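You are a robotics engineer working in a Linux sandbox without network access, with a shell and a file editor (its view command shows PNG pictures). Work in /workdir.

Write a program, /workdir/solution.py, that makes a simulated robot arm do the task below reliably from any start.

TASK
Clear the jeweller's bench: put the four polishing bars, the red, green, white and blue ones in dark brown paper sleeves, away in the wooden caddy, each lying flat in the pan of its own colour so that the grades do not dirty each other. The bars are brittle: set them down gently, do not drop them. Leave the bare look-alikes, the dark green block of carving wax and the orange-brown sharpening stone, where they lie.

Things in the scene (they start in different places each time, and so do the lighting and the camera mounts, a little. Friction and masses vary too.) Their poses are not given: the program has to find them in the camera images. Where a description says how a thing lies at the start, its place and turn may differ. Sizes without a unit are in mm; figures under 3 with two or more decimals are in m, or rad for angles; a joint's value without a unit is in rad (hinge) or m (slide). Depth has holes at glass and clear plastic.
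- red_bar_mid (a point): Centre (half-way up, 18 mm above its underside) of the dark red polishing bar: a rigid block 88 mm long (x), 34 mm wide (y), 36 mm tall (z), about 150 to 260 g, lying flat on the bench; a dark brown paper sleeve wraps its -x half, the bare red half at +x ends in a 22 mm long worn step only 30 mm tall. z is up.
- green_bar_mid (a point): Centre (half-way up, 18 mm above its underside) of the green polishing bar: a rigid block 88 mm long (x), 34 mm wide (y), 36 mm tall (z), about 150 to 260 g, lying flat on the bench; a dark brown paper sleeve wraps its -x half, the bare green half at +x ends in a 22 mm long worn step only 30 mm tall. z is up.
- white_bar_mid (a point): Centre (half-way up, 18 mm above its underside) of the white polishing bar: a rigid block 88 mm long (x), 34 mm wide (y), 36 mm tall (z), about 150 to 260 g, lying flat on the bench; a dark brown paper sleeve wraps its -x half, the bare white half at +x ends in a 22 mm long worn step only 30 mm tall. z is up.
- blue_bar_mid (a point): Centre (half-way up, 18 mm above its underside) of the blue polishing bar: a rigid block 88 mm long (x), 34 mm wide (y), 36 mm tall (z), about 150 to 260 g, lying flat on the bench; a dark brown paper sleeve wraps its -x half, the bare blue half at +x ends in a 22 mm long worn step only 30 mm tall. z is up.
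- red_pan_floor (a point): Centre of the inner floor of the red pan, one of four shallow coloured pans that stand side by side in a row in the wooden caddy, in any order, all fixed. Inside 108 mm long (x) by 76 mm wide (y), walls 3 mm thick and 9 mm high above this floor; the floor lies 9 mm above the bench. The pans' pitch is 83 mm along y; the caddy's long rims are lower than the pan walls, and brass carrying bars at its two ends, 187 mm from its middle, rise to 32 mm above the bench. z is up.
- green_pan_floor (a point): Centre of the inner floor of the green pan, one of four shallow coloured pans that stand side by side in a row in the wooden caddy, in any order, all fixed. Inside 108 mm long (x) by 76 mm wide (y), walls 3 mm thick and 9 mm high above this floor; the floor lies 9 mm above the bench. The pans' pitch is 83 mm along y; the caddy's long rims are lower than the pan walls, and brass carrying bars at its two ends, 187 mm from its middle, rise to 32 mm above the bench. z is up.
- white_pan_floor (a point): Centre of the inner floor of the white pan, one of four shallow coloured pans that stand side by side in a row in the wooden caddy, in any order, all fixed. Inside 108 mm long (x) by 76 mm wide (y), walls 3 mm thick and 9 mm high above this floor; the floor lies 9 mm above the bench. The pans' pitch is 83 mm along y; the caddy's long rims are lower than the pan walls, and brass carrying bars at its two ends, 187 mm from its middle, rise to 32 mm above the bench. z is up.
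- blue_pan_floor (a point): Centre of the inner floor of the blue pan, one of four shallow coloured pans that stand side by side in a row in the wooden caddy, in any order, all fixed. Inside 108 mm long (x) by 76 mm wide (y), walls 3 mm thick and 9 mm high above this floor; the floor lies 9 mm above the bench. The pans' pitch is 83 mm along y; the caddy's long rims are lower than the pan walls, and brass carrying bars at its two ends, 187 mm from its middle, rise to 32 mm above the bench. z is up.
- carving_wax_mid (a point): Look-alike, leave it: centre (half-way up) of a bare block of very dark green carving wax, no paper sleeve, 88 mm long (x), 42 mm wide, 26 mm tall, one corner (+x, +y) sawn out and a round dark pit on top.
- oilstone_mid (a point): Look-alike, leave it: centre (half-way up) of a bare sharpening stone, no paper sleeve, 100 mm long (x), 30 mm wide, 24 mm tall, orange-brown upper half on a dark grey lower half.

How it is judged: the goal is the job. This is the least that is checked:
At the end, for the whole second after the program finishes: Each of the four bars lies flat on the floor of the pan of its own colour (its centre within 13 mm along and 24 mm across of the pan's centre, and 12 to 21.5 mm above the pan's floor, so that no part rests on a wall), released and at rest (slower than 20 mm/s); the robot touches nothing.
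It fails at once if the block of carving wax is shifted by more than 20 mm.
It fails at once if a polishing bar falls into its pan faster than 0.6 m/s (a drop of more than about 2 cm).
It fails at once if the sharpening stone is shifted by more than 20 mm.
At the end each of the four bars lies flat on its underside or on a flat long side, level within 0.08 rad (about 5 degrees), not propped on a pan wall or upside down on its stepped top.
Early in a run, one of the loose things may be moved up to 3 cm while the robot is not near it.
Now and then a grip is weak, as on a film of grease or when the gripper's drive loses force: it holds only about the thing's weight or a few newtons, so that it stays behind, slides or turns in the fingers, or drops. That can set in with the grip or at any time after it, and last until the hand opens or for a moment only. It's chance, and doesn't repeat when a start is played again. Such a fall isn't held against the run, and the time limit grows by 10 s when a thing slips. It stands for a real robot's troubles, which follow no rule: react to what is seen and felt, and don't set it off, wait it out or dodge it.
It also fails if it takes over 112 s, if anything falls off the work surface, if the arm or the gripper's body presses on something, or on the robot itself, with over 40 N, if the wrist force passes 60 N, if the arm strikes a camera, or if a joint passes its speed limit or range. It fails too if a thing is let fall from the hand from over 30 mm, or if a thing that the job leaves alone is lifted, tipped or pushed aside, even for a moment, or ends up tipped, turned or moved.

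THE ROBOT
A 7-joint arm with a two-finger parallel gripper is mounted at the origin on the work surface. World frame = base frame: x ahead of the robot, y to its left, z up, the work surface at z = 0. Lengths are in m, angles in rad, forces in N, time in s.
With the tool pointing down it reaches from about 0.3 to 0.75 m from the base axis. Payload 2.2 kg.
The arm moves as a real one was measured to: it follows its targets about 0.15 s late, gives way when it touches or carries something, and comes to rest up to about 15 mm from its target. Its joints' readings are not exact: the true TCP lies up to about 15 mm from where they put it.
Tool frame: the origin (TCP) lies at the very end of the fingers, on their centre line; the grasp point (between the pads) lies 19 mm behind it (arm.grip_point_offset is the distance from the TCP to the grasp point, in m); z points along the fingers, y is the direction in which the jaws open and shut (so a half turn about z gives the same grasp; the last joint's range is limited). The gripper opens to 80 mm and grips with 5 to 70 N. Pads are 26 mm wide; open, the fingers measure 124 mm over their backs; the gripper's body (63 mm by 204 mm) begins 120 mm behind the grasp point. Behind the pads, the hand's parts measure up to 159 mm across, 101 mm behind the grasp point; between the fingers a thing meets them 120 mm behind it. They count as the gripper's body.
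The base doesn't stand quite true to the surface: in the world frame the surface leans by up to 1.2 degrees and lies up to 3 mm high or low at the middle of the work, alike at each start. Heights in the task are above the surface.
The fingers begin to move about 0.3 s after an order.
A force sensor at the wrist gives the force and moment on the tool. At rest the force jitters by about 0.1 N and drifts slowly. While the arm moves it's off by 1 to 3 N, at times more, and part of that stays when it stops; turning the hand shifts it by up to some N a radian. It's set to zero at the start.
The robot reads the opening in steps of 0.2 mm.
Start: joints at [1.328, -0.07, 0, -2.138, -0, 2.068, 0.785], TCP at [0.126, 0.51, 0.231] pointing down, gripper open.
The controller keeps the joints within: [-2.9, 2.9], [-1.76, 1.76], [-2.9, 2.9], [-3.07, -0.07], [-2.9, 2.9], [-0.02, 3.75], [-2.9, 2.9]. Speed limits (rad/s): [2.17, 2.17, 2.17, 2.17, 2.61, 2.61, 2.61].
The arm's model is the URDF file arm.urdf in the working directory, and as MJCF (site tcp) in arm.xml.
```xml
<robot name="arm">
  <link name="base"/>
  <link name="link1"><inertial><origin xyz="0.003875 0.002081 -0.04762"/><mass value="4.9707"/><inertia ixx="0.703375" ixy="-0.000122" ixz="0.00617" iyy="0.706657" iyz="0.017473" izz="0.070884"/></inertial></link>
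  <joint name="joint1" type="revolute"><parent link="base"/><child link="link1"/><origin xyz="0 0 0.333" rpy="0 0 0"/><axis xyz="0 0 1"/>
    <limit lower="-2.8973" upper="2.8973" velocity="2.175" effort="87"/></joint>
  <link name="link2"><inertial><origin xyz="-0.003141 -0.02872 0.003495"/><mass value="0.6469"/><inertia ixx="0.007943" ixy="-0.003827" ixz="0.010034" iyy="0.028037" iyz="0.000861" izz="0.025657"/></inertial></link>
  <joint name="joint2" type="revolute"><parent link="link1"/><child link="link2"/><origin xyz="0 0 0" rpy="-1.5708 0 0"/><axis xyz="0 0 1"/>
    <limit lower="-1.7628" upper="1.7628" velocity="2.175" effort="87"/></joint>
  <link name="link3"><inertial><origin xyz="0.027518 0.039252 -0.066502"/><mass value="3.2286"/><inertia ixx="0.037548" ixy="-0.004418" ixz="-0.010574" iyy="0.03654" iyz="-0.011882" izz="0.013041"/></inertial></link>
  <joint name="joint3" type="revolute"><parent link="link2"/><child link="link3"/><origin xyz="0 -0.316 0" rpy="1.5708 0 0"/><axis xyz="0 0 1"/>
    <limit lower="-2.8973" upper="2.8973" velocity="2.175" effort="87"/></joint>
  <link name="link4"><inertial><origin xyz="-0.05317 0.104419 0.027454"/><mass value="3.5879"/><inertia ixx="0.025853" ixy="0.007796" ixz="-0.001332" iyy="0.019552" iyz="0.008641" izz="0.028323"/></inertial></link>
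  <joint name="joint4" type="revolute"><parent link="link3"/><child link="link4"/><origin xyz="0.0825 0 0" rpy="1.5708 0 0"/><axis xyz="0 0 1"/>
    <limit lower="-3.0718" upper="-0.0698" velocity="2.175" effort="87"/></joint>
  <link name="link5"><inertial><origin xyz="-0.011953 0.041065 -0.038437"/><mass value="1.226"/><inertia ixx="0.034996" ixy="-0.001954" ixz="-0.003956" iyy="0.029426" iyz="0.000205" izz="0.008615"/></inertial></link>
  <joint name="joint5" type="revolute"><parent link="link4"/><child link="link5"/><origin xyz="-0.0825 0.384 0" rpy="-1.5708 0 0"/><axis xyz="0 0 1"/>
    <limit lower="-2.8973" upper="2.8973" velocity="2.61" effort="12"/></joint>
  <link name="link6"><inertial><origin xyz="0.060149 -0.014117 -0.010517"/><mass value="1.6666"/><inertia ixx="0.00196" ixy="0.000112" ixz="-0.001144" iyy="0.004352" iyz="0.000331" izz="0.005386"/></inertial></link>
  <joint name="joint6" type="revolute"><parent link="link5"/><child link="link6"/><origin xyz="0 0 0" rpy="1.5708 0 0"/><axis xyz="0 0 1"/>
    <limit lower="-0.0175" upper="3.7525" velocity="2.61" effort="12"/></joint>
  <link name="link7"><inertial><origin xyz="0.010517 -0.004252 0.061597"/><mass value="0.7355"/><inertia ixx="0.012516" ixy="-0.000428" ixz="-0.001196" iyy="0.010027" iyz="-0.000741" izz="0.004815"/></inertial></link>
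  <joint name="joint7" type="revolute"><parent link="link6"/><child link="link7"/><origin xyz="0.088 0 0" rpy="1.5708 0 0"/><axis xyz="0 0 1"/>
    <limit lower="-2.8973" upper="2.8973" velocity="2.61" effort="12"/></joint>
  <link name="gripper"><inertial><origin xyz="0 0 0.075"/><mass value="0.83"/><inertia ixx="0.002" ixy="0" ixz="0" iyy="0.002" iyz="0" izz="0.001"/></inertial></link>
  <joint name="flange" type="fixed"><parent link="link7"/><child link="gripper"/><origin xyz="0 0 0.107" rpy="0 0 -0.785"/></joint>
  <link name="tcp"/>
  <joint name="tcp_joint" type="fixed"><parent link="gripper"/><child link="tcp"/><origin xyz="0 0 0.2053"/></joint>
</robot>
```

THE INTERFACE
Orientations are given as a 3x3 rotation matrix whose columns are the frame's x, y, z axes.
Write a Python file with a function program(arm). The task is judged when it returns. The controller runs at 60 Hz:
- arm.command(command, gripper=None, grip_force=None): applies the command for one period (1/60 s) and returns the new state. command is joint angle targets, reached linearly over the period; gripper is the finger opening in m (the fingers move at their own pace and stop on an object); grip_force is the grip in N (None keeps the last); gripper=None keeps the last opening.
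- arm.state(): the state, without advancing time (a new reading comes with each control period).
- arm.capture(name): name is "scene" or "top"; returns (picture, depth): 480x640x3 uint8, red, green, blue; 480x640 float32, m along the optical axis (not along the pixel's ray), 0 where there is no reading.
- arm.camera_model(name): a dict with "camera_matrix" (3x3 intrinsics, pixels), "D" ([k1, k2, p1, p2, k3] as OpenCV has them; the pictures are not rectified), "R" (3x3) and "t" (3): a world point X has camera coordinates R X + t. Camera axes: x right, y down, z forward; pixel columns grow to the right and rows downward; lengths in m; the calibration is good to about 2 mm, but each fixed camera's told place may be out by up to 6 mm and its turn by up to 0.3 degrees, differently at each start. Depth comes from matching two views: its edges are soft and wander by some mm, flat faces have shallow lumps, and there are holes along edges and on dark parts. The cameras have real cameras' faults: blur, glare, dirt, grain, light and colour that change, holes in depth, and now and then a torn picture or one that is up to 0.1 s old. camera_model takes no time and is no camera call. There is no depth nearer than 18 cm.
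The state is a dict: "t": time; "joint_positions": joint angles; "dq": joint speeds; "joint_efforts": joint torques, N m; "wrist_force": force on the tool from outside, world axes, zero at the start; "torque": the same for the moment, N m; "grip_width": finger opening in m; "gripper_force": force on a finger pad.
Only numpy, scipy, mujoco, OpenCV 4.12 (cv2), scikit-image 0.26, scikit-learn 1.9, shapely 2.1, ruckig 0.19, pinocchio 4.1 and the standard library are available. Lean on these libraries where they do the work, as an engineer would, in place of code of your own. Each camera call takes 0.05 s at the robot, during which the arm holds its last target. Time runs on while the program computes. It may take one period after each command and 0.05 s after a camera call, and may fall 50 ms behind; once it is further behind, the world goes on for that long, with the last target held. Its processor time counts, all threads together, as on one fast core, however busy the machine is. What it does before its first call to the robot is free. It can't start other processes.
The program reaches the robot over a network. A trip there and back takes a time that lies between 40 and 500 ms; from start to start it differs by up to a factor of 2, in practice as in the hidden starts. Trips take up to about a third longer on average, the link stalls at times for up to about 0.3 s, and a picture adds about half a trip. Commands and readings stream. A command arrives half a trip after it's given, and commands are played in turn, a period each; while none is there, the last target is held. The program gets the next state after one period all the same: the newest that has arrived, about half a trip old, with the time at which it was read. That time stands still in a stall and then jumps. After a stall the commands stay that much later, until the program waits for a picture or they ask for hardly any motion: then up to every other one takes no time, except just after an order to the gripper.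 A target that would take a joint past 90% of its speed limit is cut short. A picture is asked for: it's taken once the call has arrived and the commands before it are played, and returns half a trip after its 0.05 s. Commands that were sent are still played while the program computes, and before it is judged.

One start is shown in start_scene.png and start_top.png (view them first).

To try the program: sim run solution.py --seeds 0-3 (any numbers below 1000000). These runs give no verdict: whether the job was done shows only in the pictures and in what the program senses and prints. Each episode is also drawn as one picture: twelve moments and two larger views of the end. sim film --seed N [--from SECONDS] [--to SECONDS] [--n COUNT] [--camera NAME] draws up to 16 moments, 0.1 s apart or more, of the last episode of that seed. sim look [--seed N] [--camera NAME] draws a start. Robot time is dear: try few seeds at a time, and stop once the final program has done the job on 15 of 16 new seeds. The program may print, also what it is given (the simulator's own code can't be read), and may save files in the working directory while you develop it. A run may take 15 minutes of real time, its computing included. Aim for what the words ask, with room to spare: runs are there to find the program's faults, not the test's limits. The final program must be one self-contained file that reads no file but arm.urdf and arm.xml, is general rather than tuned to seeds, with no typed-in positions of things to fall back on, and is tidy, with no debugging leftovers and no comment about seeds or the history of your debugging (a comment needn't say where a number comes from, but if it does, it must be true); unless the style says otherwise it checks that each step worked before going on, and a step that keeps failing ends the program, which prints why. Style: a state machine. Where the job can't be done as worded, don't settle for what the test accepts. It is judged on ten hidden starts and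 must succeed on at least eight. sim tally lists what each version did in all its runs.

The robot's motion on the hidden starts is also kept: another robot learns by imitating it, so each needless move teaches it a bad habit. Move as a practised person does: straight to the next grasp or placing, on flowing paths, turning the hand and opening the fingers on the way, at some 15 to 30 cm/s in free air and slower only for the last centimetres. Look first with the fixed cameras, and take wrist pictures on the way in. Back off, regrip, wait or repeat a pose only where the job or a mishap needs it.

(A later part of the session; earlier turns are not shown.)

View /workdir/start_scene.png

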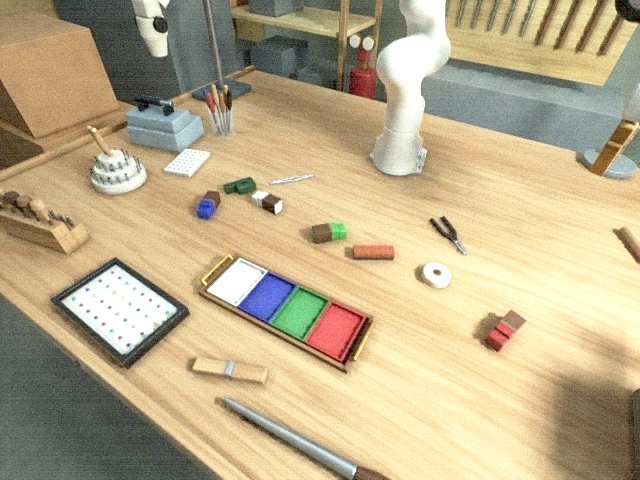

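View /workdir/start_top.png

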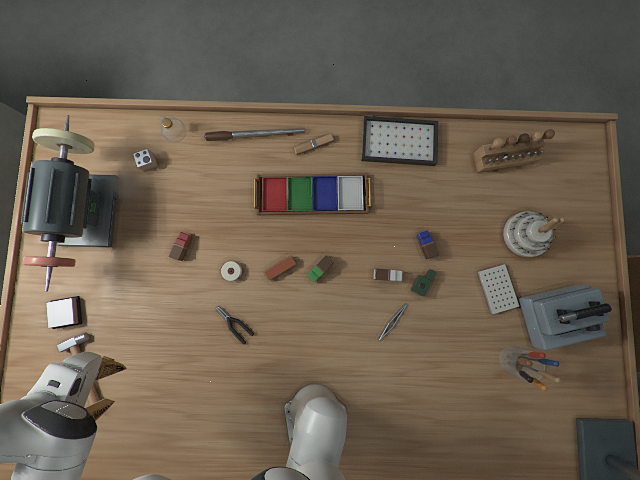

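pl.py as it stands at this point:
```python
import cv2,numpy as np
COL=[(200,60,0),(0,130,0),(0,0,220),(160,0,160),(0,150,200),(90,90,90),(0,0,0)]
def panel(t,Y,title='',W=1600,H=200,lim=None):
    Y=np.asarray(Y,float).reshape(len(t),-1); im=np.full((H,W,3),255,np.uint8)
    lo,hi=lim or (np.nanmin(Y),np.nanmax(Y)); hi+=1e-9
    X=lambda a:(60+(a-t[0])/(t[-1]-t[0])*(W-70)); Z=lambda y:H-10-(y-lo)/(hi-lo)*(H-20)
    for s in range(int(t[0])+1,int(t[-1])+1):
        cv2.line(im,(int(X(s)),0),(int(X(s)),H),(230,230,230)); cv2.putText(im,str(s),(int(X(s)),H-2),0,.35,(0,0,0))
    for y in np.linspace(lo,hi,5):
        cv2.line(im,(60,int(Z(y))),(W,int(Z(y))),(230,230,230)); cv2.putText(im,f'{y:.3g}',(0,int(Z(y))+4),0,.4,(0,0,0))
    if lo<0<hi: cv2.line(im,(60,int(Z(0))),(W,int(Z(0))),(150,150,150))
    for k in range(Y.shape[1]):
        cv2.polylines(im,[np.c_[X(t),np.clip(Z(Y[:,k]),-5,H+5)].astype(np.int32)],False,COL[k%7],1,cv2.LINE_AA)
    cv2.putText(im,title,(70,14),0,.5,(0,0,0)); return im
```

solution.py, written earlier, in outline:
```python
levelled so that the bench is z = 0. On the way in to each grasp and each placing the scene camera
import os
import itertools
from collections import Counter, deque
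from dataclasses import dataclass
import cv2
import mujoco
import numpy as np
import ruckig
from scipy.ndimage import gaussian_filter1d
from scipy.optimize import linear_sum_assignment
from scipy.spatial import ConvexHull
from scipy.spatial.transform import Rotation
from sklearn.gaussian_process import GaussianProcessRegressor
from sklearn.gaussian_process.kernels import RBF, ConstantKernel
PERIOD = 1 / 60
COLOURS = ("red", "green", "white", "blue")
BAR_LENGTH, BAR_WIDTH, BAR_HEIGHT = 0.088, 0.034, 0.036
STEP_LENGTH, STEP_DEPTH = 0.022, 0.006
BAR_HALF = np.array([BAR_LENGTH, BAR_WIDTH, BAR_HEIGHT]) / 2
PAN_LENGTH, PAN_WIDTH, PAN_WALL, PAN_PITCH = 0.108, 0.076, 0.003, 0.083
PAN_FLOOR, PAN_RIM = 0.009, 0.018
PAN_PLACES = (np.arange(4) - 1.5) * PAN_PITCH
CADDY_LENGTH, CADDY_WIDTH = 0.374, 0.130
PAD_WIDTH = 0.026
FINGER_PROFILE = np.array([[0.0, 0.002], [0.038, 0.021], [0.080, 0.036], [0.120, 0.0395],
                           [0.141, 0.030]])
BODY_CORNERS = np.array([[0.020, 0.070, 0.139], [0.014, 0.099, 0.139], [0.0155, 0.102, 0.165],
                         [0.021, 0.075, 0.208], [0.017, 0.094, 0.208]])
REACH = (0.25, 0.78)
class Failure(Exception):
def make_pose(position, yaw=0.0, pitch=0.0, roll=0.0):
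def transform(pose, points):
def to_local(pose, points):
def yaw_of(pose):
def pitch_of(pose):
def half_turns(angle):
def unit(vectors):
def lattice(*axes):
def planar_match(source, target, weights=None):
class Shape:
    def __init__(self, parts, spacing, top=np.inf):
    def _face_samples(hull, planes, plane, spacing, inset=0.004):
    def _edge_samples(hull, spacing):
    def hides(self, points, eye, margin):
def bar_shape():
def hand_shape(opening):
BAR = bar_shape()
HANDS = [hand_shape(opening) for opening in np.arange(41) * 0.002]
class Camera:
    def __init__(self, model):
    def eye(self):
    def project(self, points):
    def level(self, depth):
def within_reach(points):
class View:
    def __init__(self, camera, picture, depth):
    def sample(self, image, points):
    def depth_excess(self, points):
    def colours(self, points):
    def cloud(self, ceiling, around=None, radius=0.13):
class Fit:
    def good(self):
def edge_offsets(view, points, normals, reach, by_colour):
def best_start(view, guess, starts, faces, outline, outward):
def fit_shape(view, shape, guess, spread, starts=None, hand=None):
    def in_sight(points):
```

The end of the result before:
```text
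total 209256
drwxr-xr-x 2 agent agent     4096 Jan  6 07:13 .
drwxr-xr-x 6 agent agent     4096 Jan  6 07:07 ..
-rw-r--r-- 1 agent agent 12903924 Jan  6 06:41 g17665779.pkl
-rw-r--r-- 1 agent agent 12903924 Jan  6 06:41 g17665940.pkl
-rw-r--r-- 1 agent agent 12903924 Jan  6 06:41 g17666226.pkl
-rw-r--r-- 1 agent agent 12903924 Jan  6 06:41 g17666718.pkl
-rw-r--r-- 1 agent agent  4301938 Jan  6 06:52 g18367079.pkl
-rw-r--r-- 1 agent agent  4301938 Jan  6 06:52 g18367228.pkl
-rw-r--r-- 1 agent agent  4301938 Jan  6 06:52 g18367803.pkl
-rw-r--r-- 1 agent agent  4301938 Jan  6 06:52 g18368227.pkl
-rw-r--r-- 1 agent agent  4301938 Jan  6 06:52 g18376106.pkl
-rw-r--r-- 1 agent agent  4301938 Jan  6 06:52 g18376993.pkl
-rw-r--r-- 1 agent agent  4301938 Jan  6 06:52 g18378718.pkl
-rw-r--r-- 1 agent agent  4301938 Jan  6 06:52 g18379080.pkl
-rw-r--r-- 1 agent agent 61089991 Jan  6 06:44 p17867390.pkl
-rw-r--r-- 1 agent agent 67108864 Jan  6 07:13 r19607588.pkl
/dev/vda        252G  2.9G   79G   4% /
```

```bash
cd /workdir; cat > salv.py <<'E'
import pickle
u=pickle._Unpickler(open('data/r19607588.pkl','rb'))
try: u.load()
except Exception as e: print(type(e))
ms=u.metastack
for m in ms: print([type(x).__name__ if not isinstance(x,str) else x for x in m][:8],len(m))
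ticks=ms[1][1]; caps=[c for c in ms[2] if isinstance(c,tuple) and len(c)==5]
print(len(ticks),len(caps))
pickle.dump(dict(ticks=ticks,caps=caps),open('data/salv.pkl','wb'))
E
python salv.py; cat > an.py <<'E'
from solution import *
import pickle,sys
from pl import panel
np.set_printoptions(precision=1,suppress=True,linewidth=170)
M=mujoco.MjModel.from_xml_path('arm.xml');D=mujoco.MjData(M)
def fk(q):
    D.qpos[:]=q;mujoco.mj_kinematics(M,D);T=np.eye(4);T[:3,:3]=D.site_xmat[0].reshape(3,3)@TOOL_TO_HAND;T[:3,3]=D.site_xpos[0];return T
def plot(L,t0,t1,dl=5):
    T=L['ticks']; t=np.array([k[2]['t'] for k in T]); w=np.flatnonzero((t>=t0)&(t<=t1)); w=w[w>dl]
    H=np.array([fk(T[i][2]['joint_positions']) for i in w]); G=np.array([T[i-dl][3] for i in w]); tt=t[w]
    sp=np.linalg.norm(np.diff(H[:,:3,3],axis=0),axis=1)/np.maximum(np.diff(tt),1/60)
    rot=Rotation.from_matrix(H[:,:3,:3]@G[:,:3,:3].mT).as_rotvec()
    ims=[panel(tt,np.c_[H[:,2,3],G[:,2,3]]*1000,'z meas, goal',lim=(0,120)),panel(tt[1:],sp,'speed'),panel(tt,(H-G)[:,:3,3]*1000,'err xyz',lim=(-8,8)),panel(tt,np.degrees(rot),'rot err',lim=(-2,2),H=140),
     panel(tt,[T[i][4][:3]*1000 for i in w],'trim',H=140),panel(tt,[T[i][2]['wrist_force'] for i in w],'F'),panel(tt,[[T[i][2]['grip_width']*1000,T[i][2]['gripper_force'],T[i][1]*1000] for i in w],'width, force, order'),panel(tt,[T[i][2]['torque'] for i in w],'torque',H=140)]
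    cv2.imwrite('pics/b.png',np.vstack(ims))
if __name__=='__main__': plot(pickle.load(open(sys.argv[1],'rb')),float(sys.argv[2]),float(sys.argv[3]))
E
python an.py data/salv.pkl 0 16.5; cp pics/b.png pics/a.png; python an.py data/salv.pkl 18 34.5
```

View /workdir/pics/a.png

View /workdir/pics/b.png

```text
<class 'EOFError'>
['dict'] 1
['ticks', 'list', 'caps', 'list'] 4
['tuple', 'tuple', 'tuple', 'tuple', 'tuple', 'tuple', 'tuple', 'tuple'] 29
['scene', 'ndarray'] 2
4837 29
```

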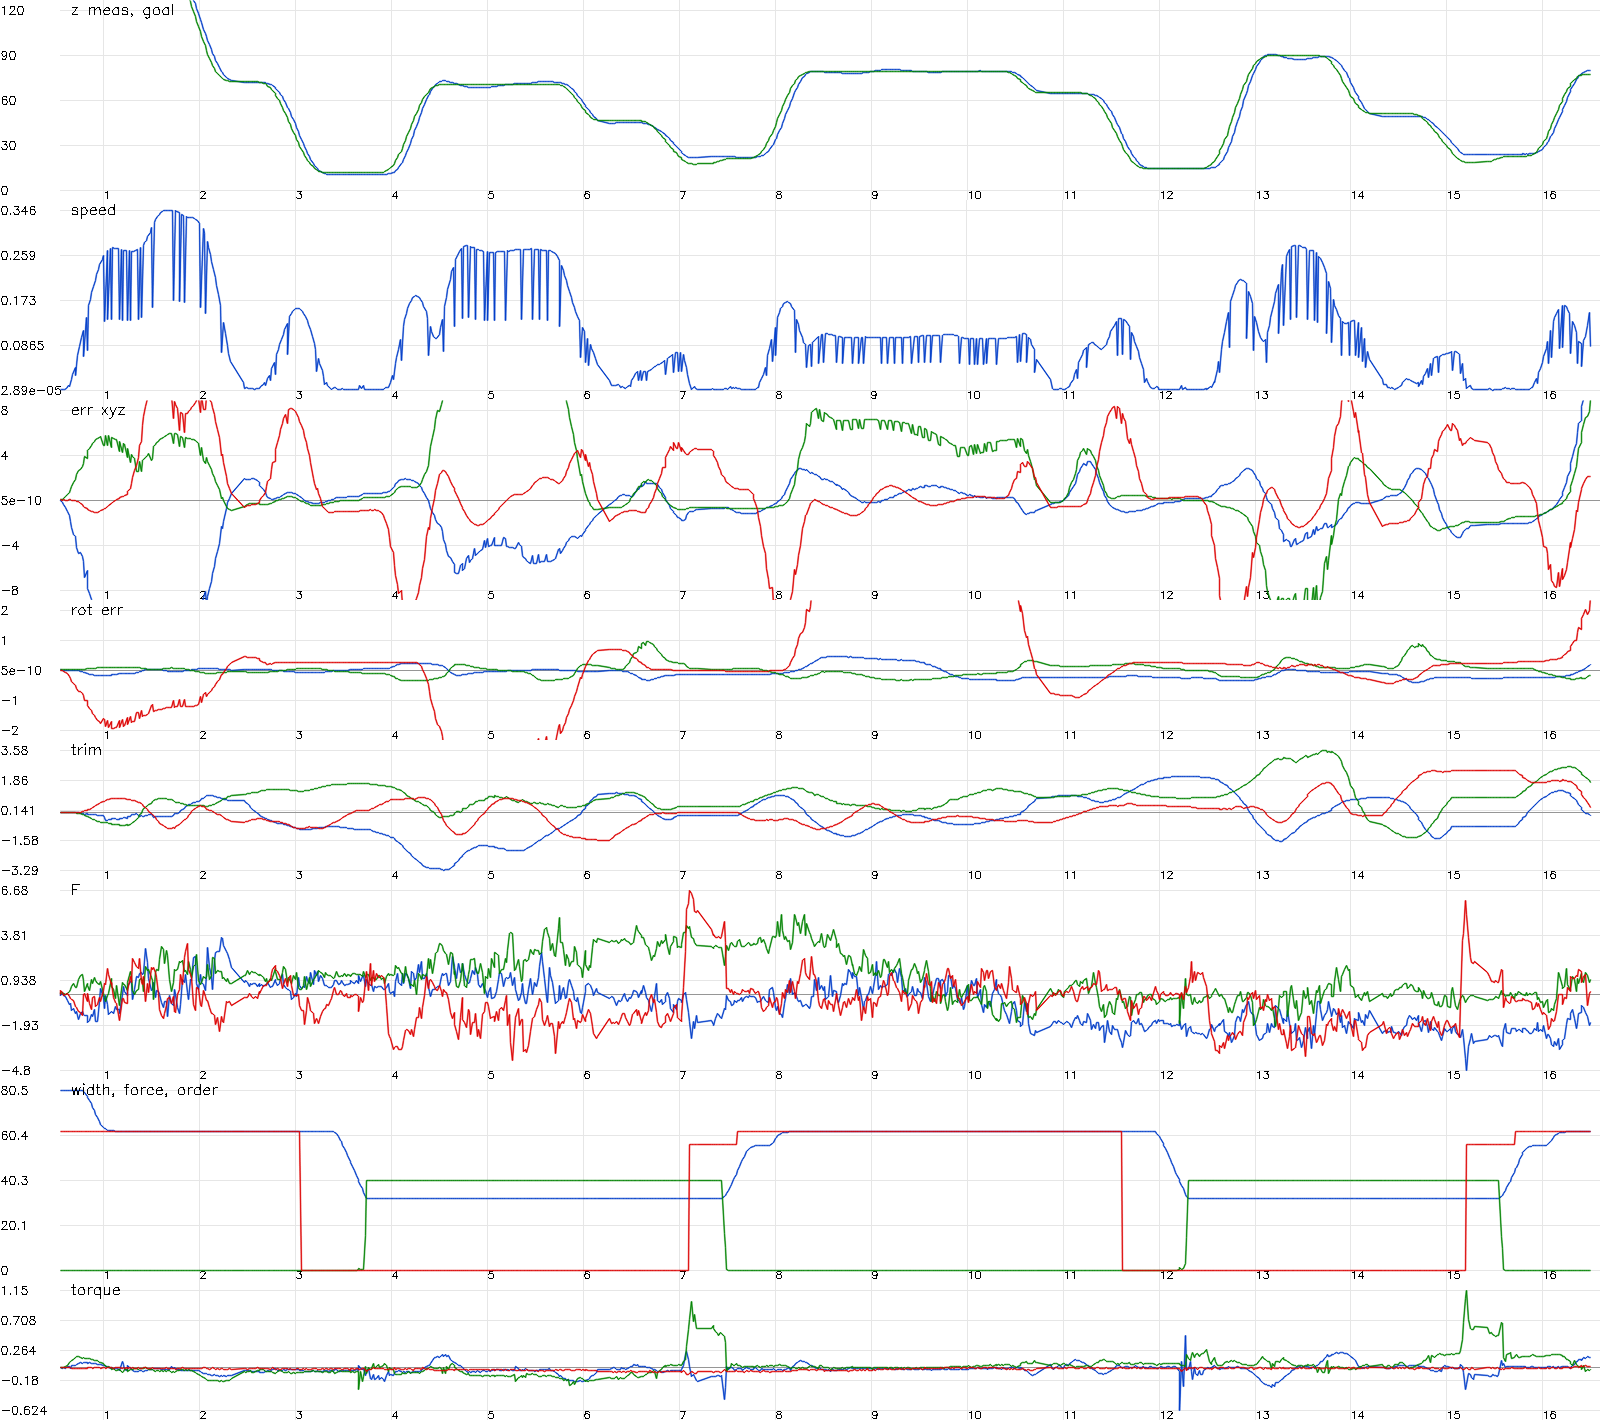

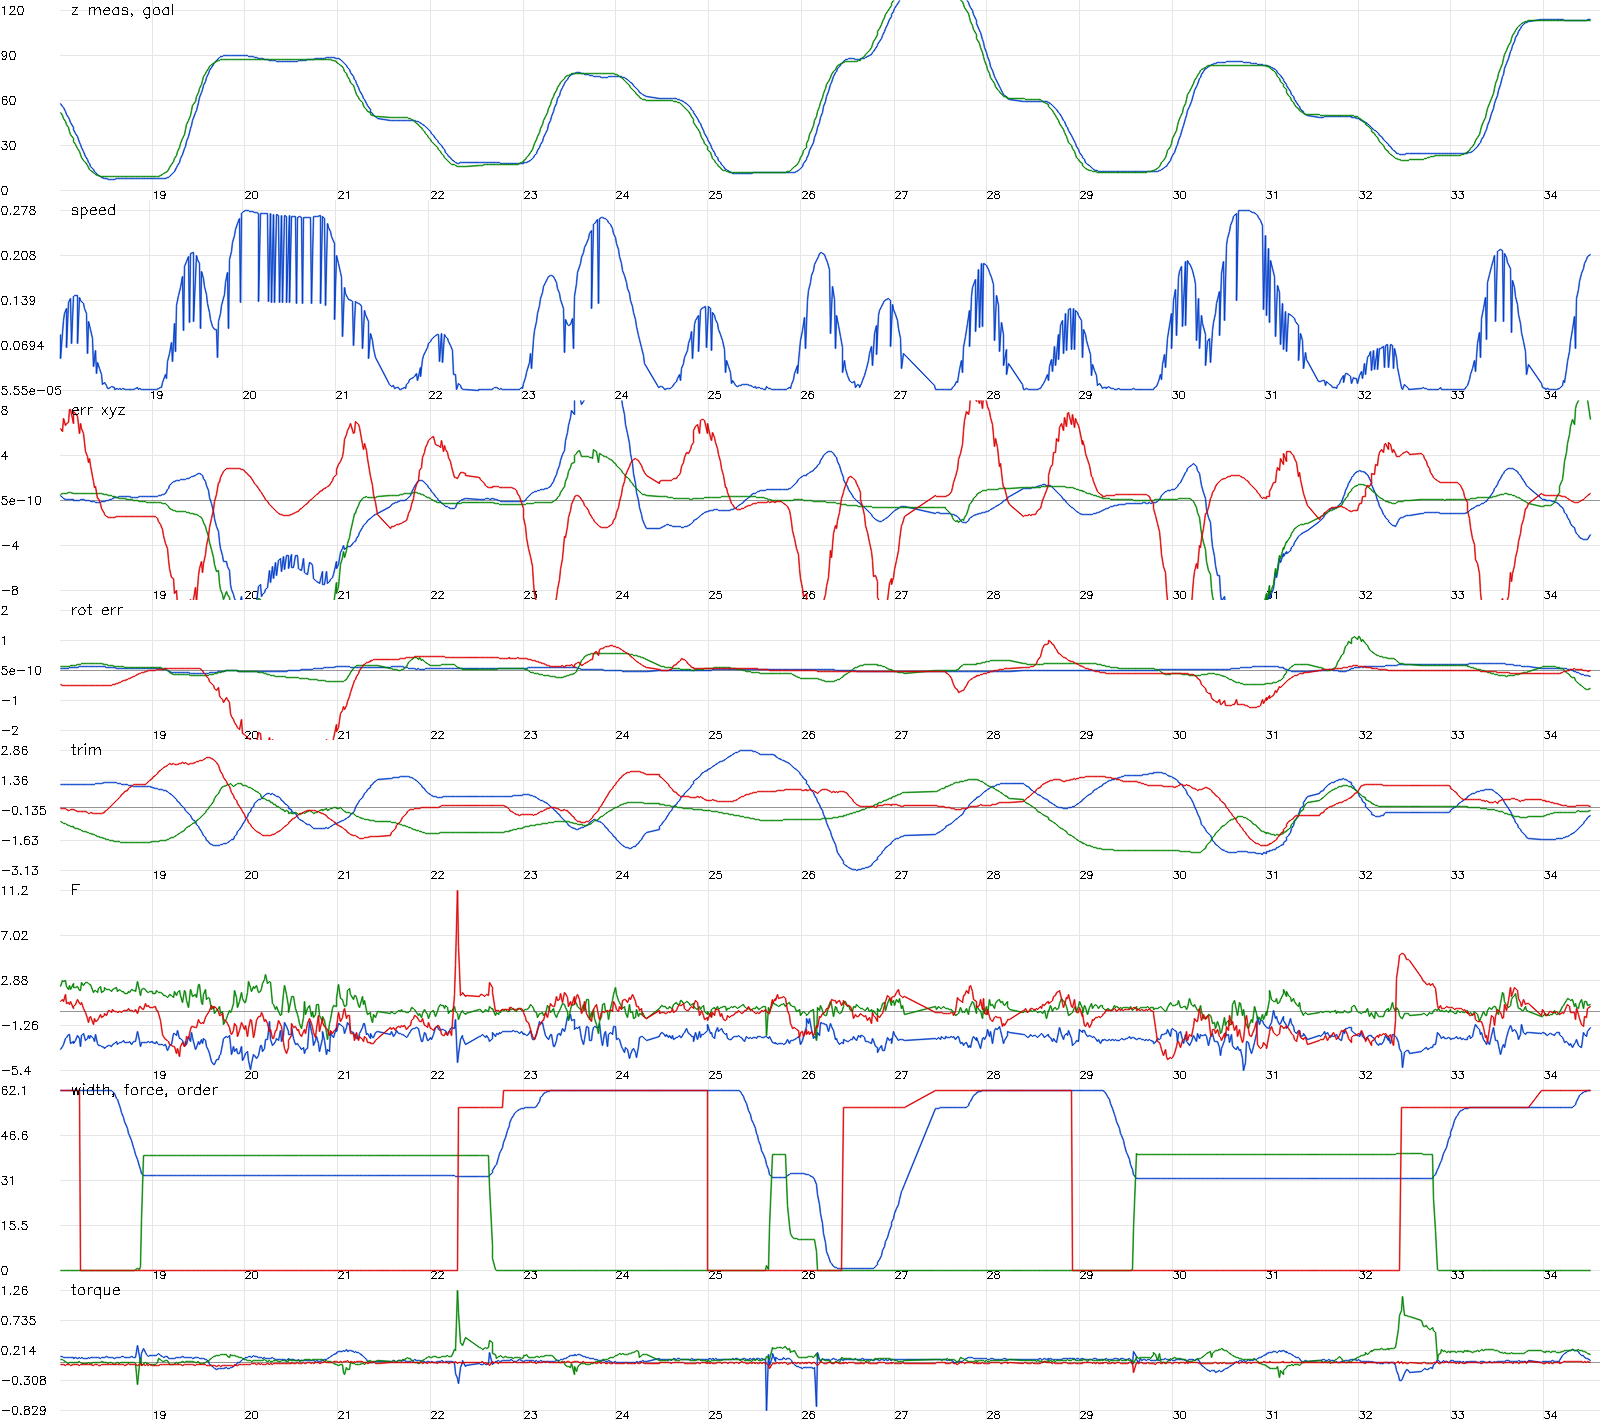

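```bash
cd /workdir; cat > t4.py <<'E'
from solution import *
import solution,pickle,glob,time
from an import fk
np.set_printoptions(precision=1,suppress=True,linewidth=160)
def draw(view,shape,pose,size=(64,56),f=5,mid=None):
    u,v,_=view.camera.project(pose[:3,3] if mid is None else mid); u0,v0=int(u)-size[0]//2,int(v)-size[1]//2
    im=cv2.warpAffine(view.picture[...,::-1],np.array([[f,0,-u0*f],[0,f,-v0*f]],float),(size[0]*f,size[1]*f),flags=cv2.INTER_CUBIC)
    eye=to_local(pose,view.camera.eye); P=shape.edge_points[~shape.hides(shape.edge_points,eye,-.0005)]
    u,v,_=view.camera.project(transform(pose,P))
    for a,b in zip(u,v): cv2.circle(im,(int(round((a-u0)*f)),int(round((b-v0)*f))),1,(0,255,255),-1)
    return im
def grid(T,n,fn='pics/a.png'):
    T=T+[T[0]*0]*(-len(T)%n); cv2.imwrite(fn,np.vstack([np.hstack(T[i:i+n]) for i in range(0,len(T),n)]))
def desc(T): return np.r_[T[:3,3]*1000,np.degrees([half_turns(yaw_of(T)),pitch_of(T),np.arcsin(T[2,1])])]
if __name__=='__main__':
  L=pickle.load(open('data/salv.pkl','rb')); G=pickle.load(open('data/g17666226.pkl','rb'))
  class Fake:
    k=0
    def state(s): return L['caps'][max(s.k-1,0)][2]
    def camera_model(s,n): return G[n+'_model']
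    def capture(s,n): s.k+=1; return L['caps'][s.k-1][1]
  a=Fake(); j=Job(a,mujoco.MjModel.from_xml_path('arm.xml')); j.survey(); T=[]
  while a.k<len(L['caps']):
    n=L['caps'][a.k][0]; v=j.look(n)
    if n=='top': continue
    ok=j.measure_hand(v); h=j.hand(); st=j.robot.state
    print(a.k-1,round(st['t'],1),ok,h[1][:3,3]*1000,j.hand_eye.offsets[-1]*1000)
    if st['gripper_force']>5:
        c=min(j.pans,key=lambda c:np.linalg.norm(j.pans[c][:2,3]-h[1][:2,3]))
        w=[np.mean([half_tones([v],h[1]@make_pose([0,0,.007]))@[1,0,-1]])]
        tones=half_tones([v],h[1]@make_pose([0,0,.007])); flip=np.pi*((tones[0]-tones[1])@BARE_OVER_SLEEVE[c]<0)
        f=fit_shape(v,BAR,h[1]@make_pose([0,0,.007],flip),HELD_SPREAD,SLIP_STARTS,h); j.bars[c]=f.pose
        print('      ',c,'in hand',desc(np.linalg.inv(h[1])@f.pose),'in pan',desc(np.linalg.inv(j.pans[c])@f.pose),round(f.support,2),f.count); T.append(draw(v,BAR,f.pose))
    elif h[1][2,3]>.1 and st['t']>30:
        for c in COLOURS:
            f=j.fit_bar(v,j.bars[c],h); print('      ',c,desc(np.linalg.inv(j.pans[c])@f.pose),round(f.support,2),f.count); T.append(draw(v,BAR,f.pose))
  grid(T,5)
E
python t4.py
```

View /workdir/pics/a.png

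```text
2 2.4 True [464.4 353.7  71.4] [-1.5 -5.7 -0.1]
3 6.3 True [580.4   6.6  41.3] [-3.7  1.3 -3.3]
       white in hand [10.1 -1.3 11.3 -1.4 -4.8  0.1] in pan [-5.   6.9 43.6 -0.7 -4.9  0.1] 0.94 65
4 7.3 True [586.4  -0.1  18.1] [-3.6  0.3 -4.5]
       white in hand [ 9.8 -1.1 11.5 -1.6 -6.5  0.2] in pan [-0.5 -0.9 19.9 -0.4 -2.5  0.2] 0.89 65
5 10.8 True [ 557.8 -237.6   60.9] [-1.4  5.8 -3.2]
6 14.3 True [587.9 -78.8  45.9] [-2.2  4.6 -2.5]
       red in hand [ 0.4 -0.6  8.   0.6  3.4 -0.1] in pan [ 0.6  2.6 44.9  0.2  3.6 -0.2] 1.0 58
7 15.4 True [586.2 -83.7  21. ] [-2.1  2.9 -2.7]
       red in hand [ 1.  -1.5  5.6  0.1  5.2 -0.1] in pan [-1.6 -2.9 17.6 -0.3  2.  -0.3] 1.0 62
8 17.6 True [ 385.5 -217.3   65.8] [3.5 2.4 2.4]
9 21.6 True [562.5  82.3  42.7] [-3.6 -1.  -3.5]
       green in hand [ 1.2  0.8 11.5  0.2  1.2 -0. ] in pan [-0.5  1.  45.1  0.6  1.3  0.1] 0.94 63
10 22.5 True [563.4  81.1  14.9] [-3.3 -0.9 -3. ]
       green in hand [ 0.8 -0.7 11.6  0.6  0.1 -0.4] in pan [-0.3 -1.8 17.5  0.8 -1.1 -0.3] 0.86 65
11 24.4 True [421.6  26.   59.5] [-2.1 -0.5 -2. ]
12 27.2 True [425.   26.8 130. ] [-1.1  2.7 -2.5]
14 28.4 True [427.1  31.3  57.4] [-1.4  0.8 -1.4]
15 31.6 True [548.9 162.5  45.6] [-2.8 -2.1 -2.7]
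       blue in hand [ 1.9 -0.3  6.2  0.   4.2  0. ] in pan [-1.6 -1.8 42.8 -0.   4.4  0. ] 0.89 72
16 32.7 True [549.2 163.8  21.2] [-3.2 -3.4 -3.7]
       blue in hand [ 1.2 -1.5  6.6  0.   8.2 -0.1] in pan [-2.2 -1.7 18.9  0.   4.1  0.1] 0.88 73
17 34.0 True [550.7 163.7 110.4] [-2.7 -1.5 -3.4]
       red [-1.4 -1.3 17.  -1.3  0.2 -0.2] 0.96 134
       green [ 0.2 -1.5 16.8  1.5 -0.8 -4.8] 0.85 79
       white [ 2.8 -0.9 17.  -1.2  0.4  0.5] 0.95 139
       blue [ 0.6 -0.3 16.  -1.4  1.6 -0.8] 0.92 80
18 35.1 True [565.5  80.   68.8] [-2.9 -0.2 -3.4]
19 37.7 True [561.2  83.3  50.3] [-3.5 -1.2 -3.4]
       green in hand [-0.7  0.6  2.7 -0.6 -1.9 -0.1] in pan [-3.6  2.1 43.9 -0.7 -3.  -0.2] 0.89 62
20 38.8 True [566.7  82.1  23.5] [-3.2 -0.5 -3.7]
       green in hand [ 2.3 -0.6  3.7  0.9  1.9 -0.3] in pan [ 4.9 -1.1 18.1  1.4  3.6 -0.5] 0.85 65
21 40.0 True [565.4  80.1  73.6] [-3.3  0.1 -3.6]
22 42.7 True [560.6  81.9  50.6] [-3.7 -1.3 -3.3]
       green in hand [-1.7  0.3  3.1 -0.2 -2.5 -0.1] in pan [-5.3  0.4 44.6  0.  -3.8 -0.3] 0.81 62
23 43.8 True [567.9  83.   23.1] [-3.2 -0.3 -3.6]
       green in hand [ 1.2 -0.1  3.   0.8  1.4 -0.3] in pan [ 5.1  0.1 17.1  1.2  3.  -0.5] 0.89 64
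24 45.0 True [565.6  80.7  70. ] [-2.5  1.3 -2.8]
25 47.6 True [561.3  82.7  50.6] [-4.1 -1.2 -3.4]
       green in hand [-2.8 -0.1  1.8 -0.5 -2.3 -0.1] in pan [-5.7  0.8 43.3 -0.4 -4.9 -0.3] 0.91 56
26 49.2 True [567.4  83.2  20.9] [-3.3 -0.2 -1.7]
       green in hand [-1.8  0.4  5.2 -0.2 -0.1 -0.3] in pan [ 1.8  0.8 17.2 -0.   2.8 -0.6] 0.86 65
27 50.5 True [565.7  82.6 109.7] [-2.5  1.2 -3.1]
       red [-1.2 -1.1 16.6 -1.2 -0.8  0.3] 0.9 134
       green [ 1.8  1.1 16.6 -1.5  1.  -4.8] 0.85 79
       white [ 2.4 -0.3 17.7 -0.5  1.1  0.9] 0.91 139
       blue [ 0.5 -0.3 15.8 -1.8  0.9 -0.7] 0.88 80
28 51.3 True [563.6  82.6  69.2] [-3.  -0.8 -3.2]
```

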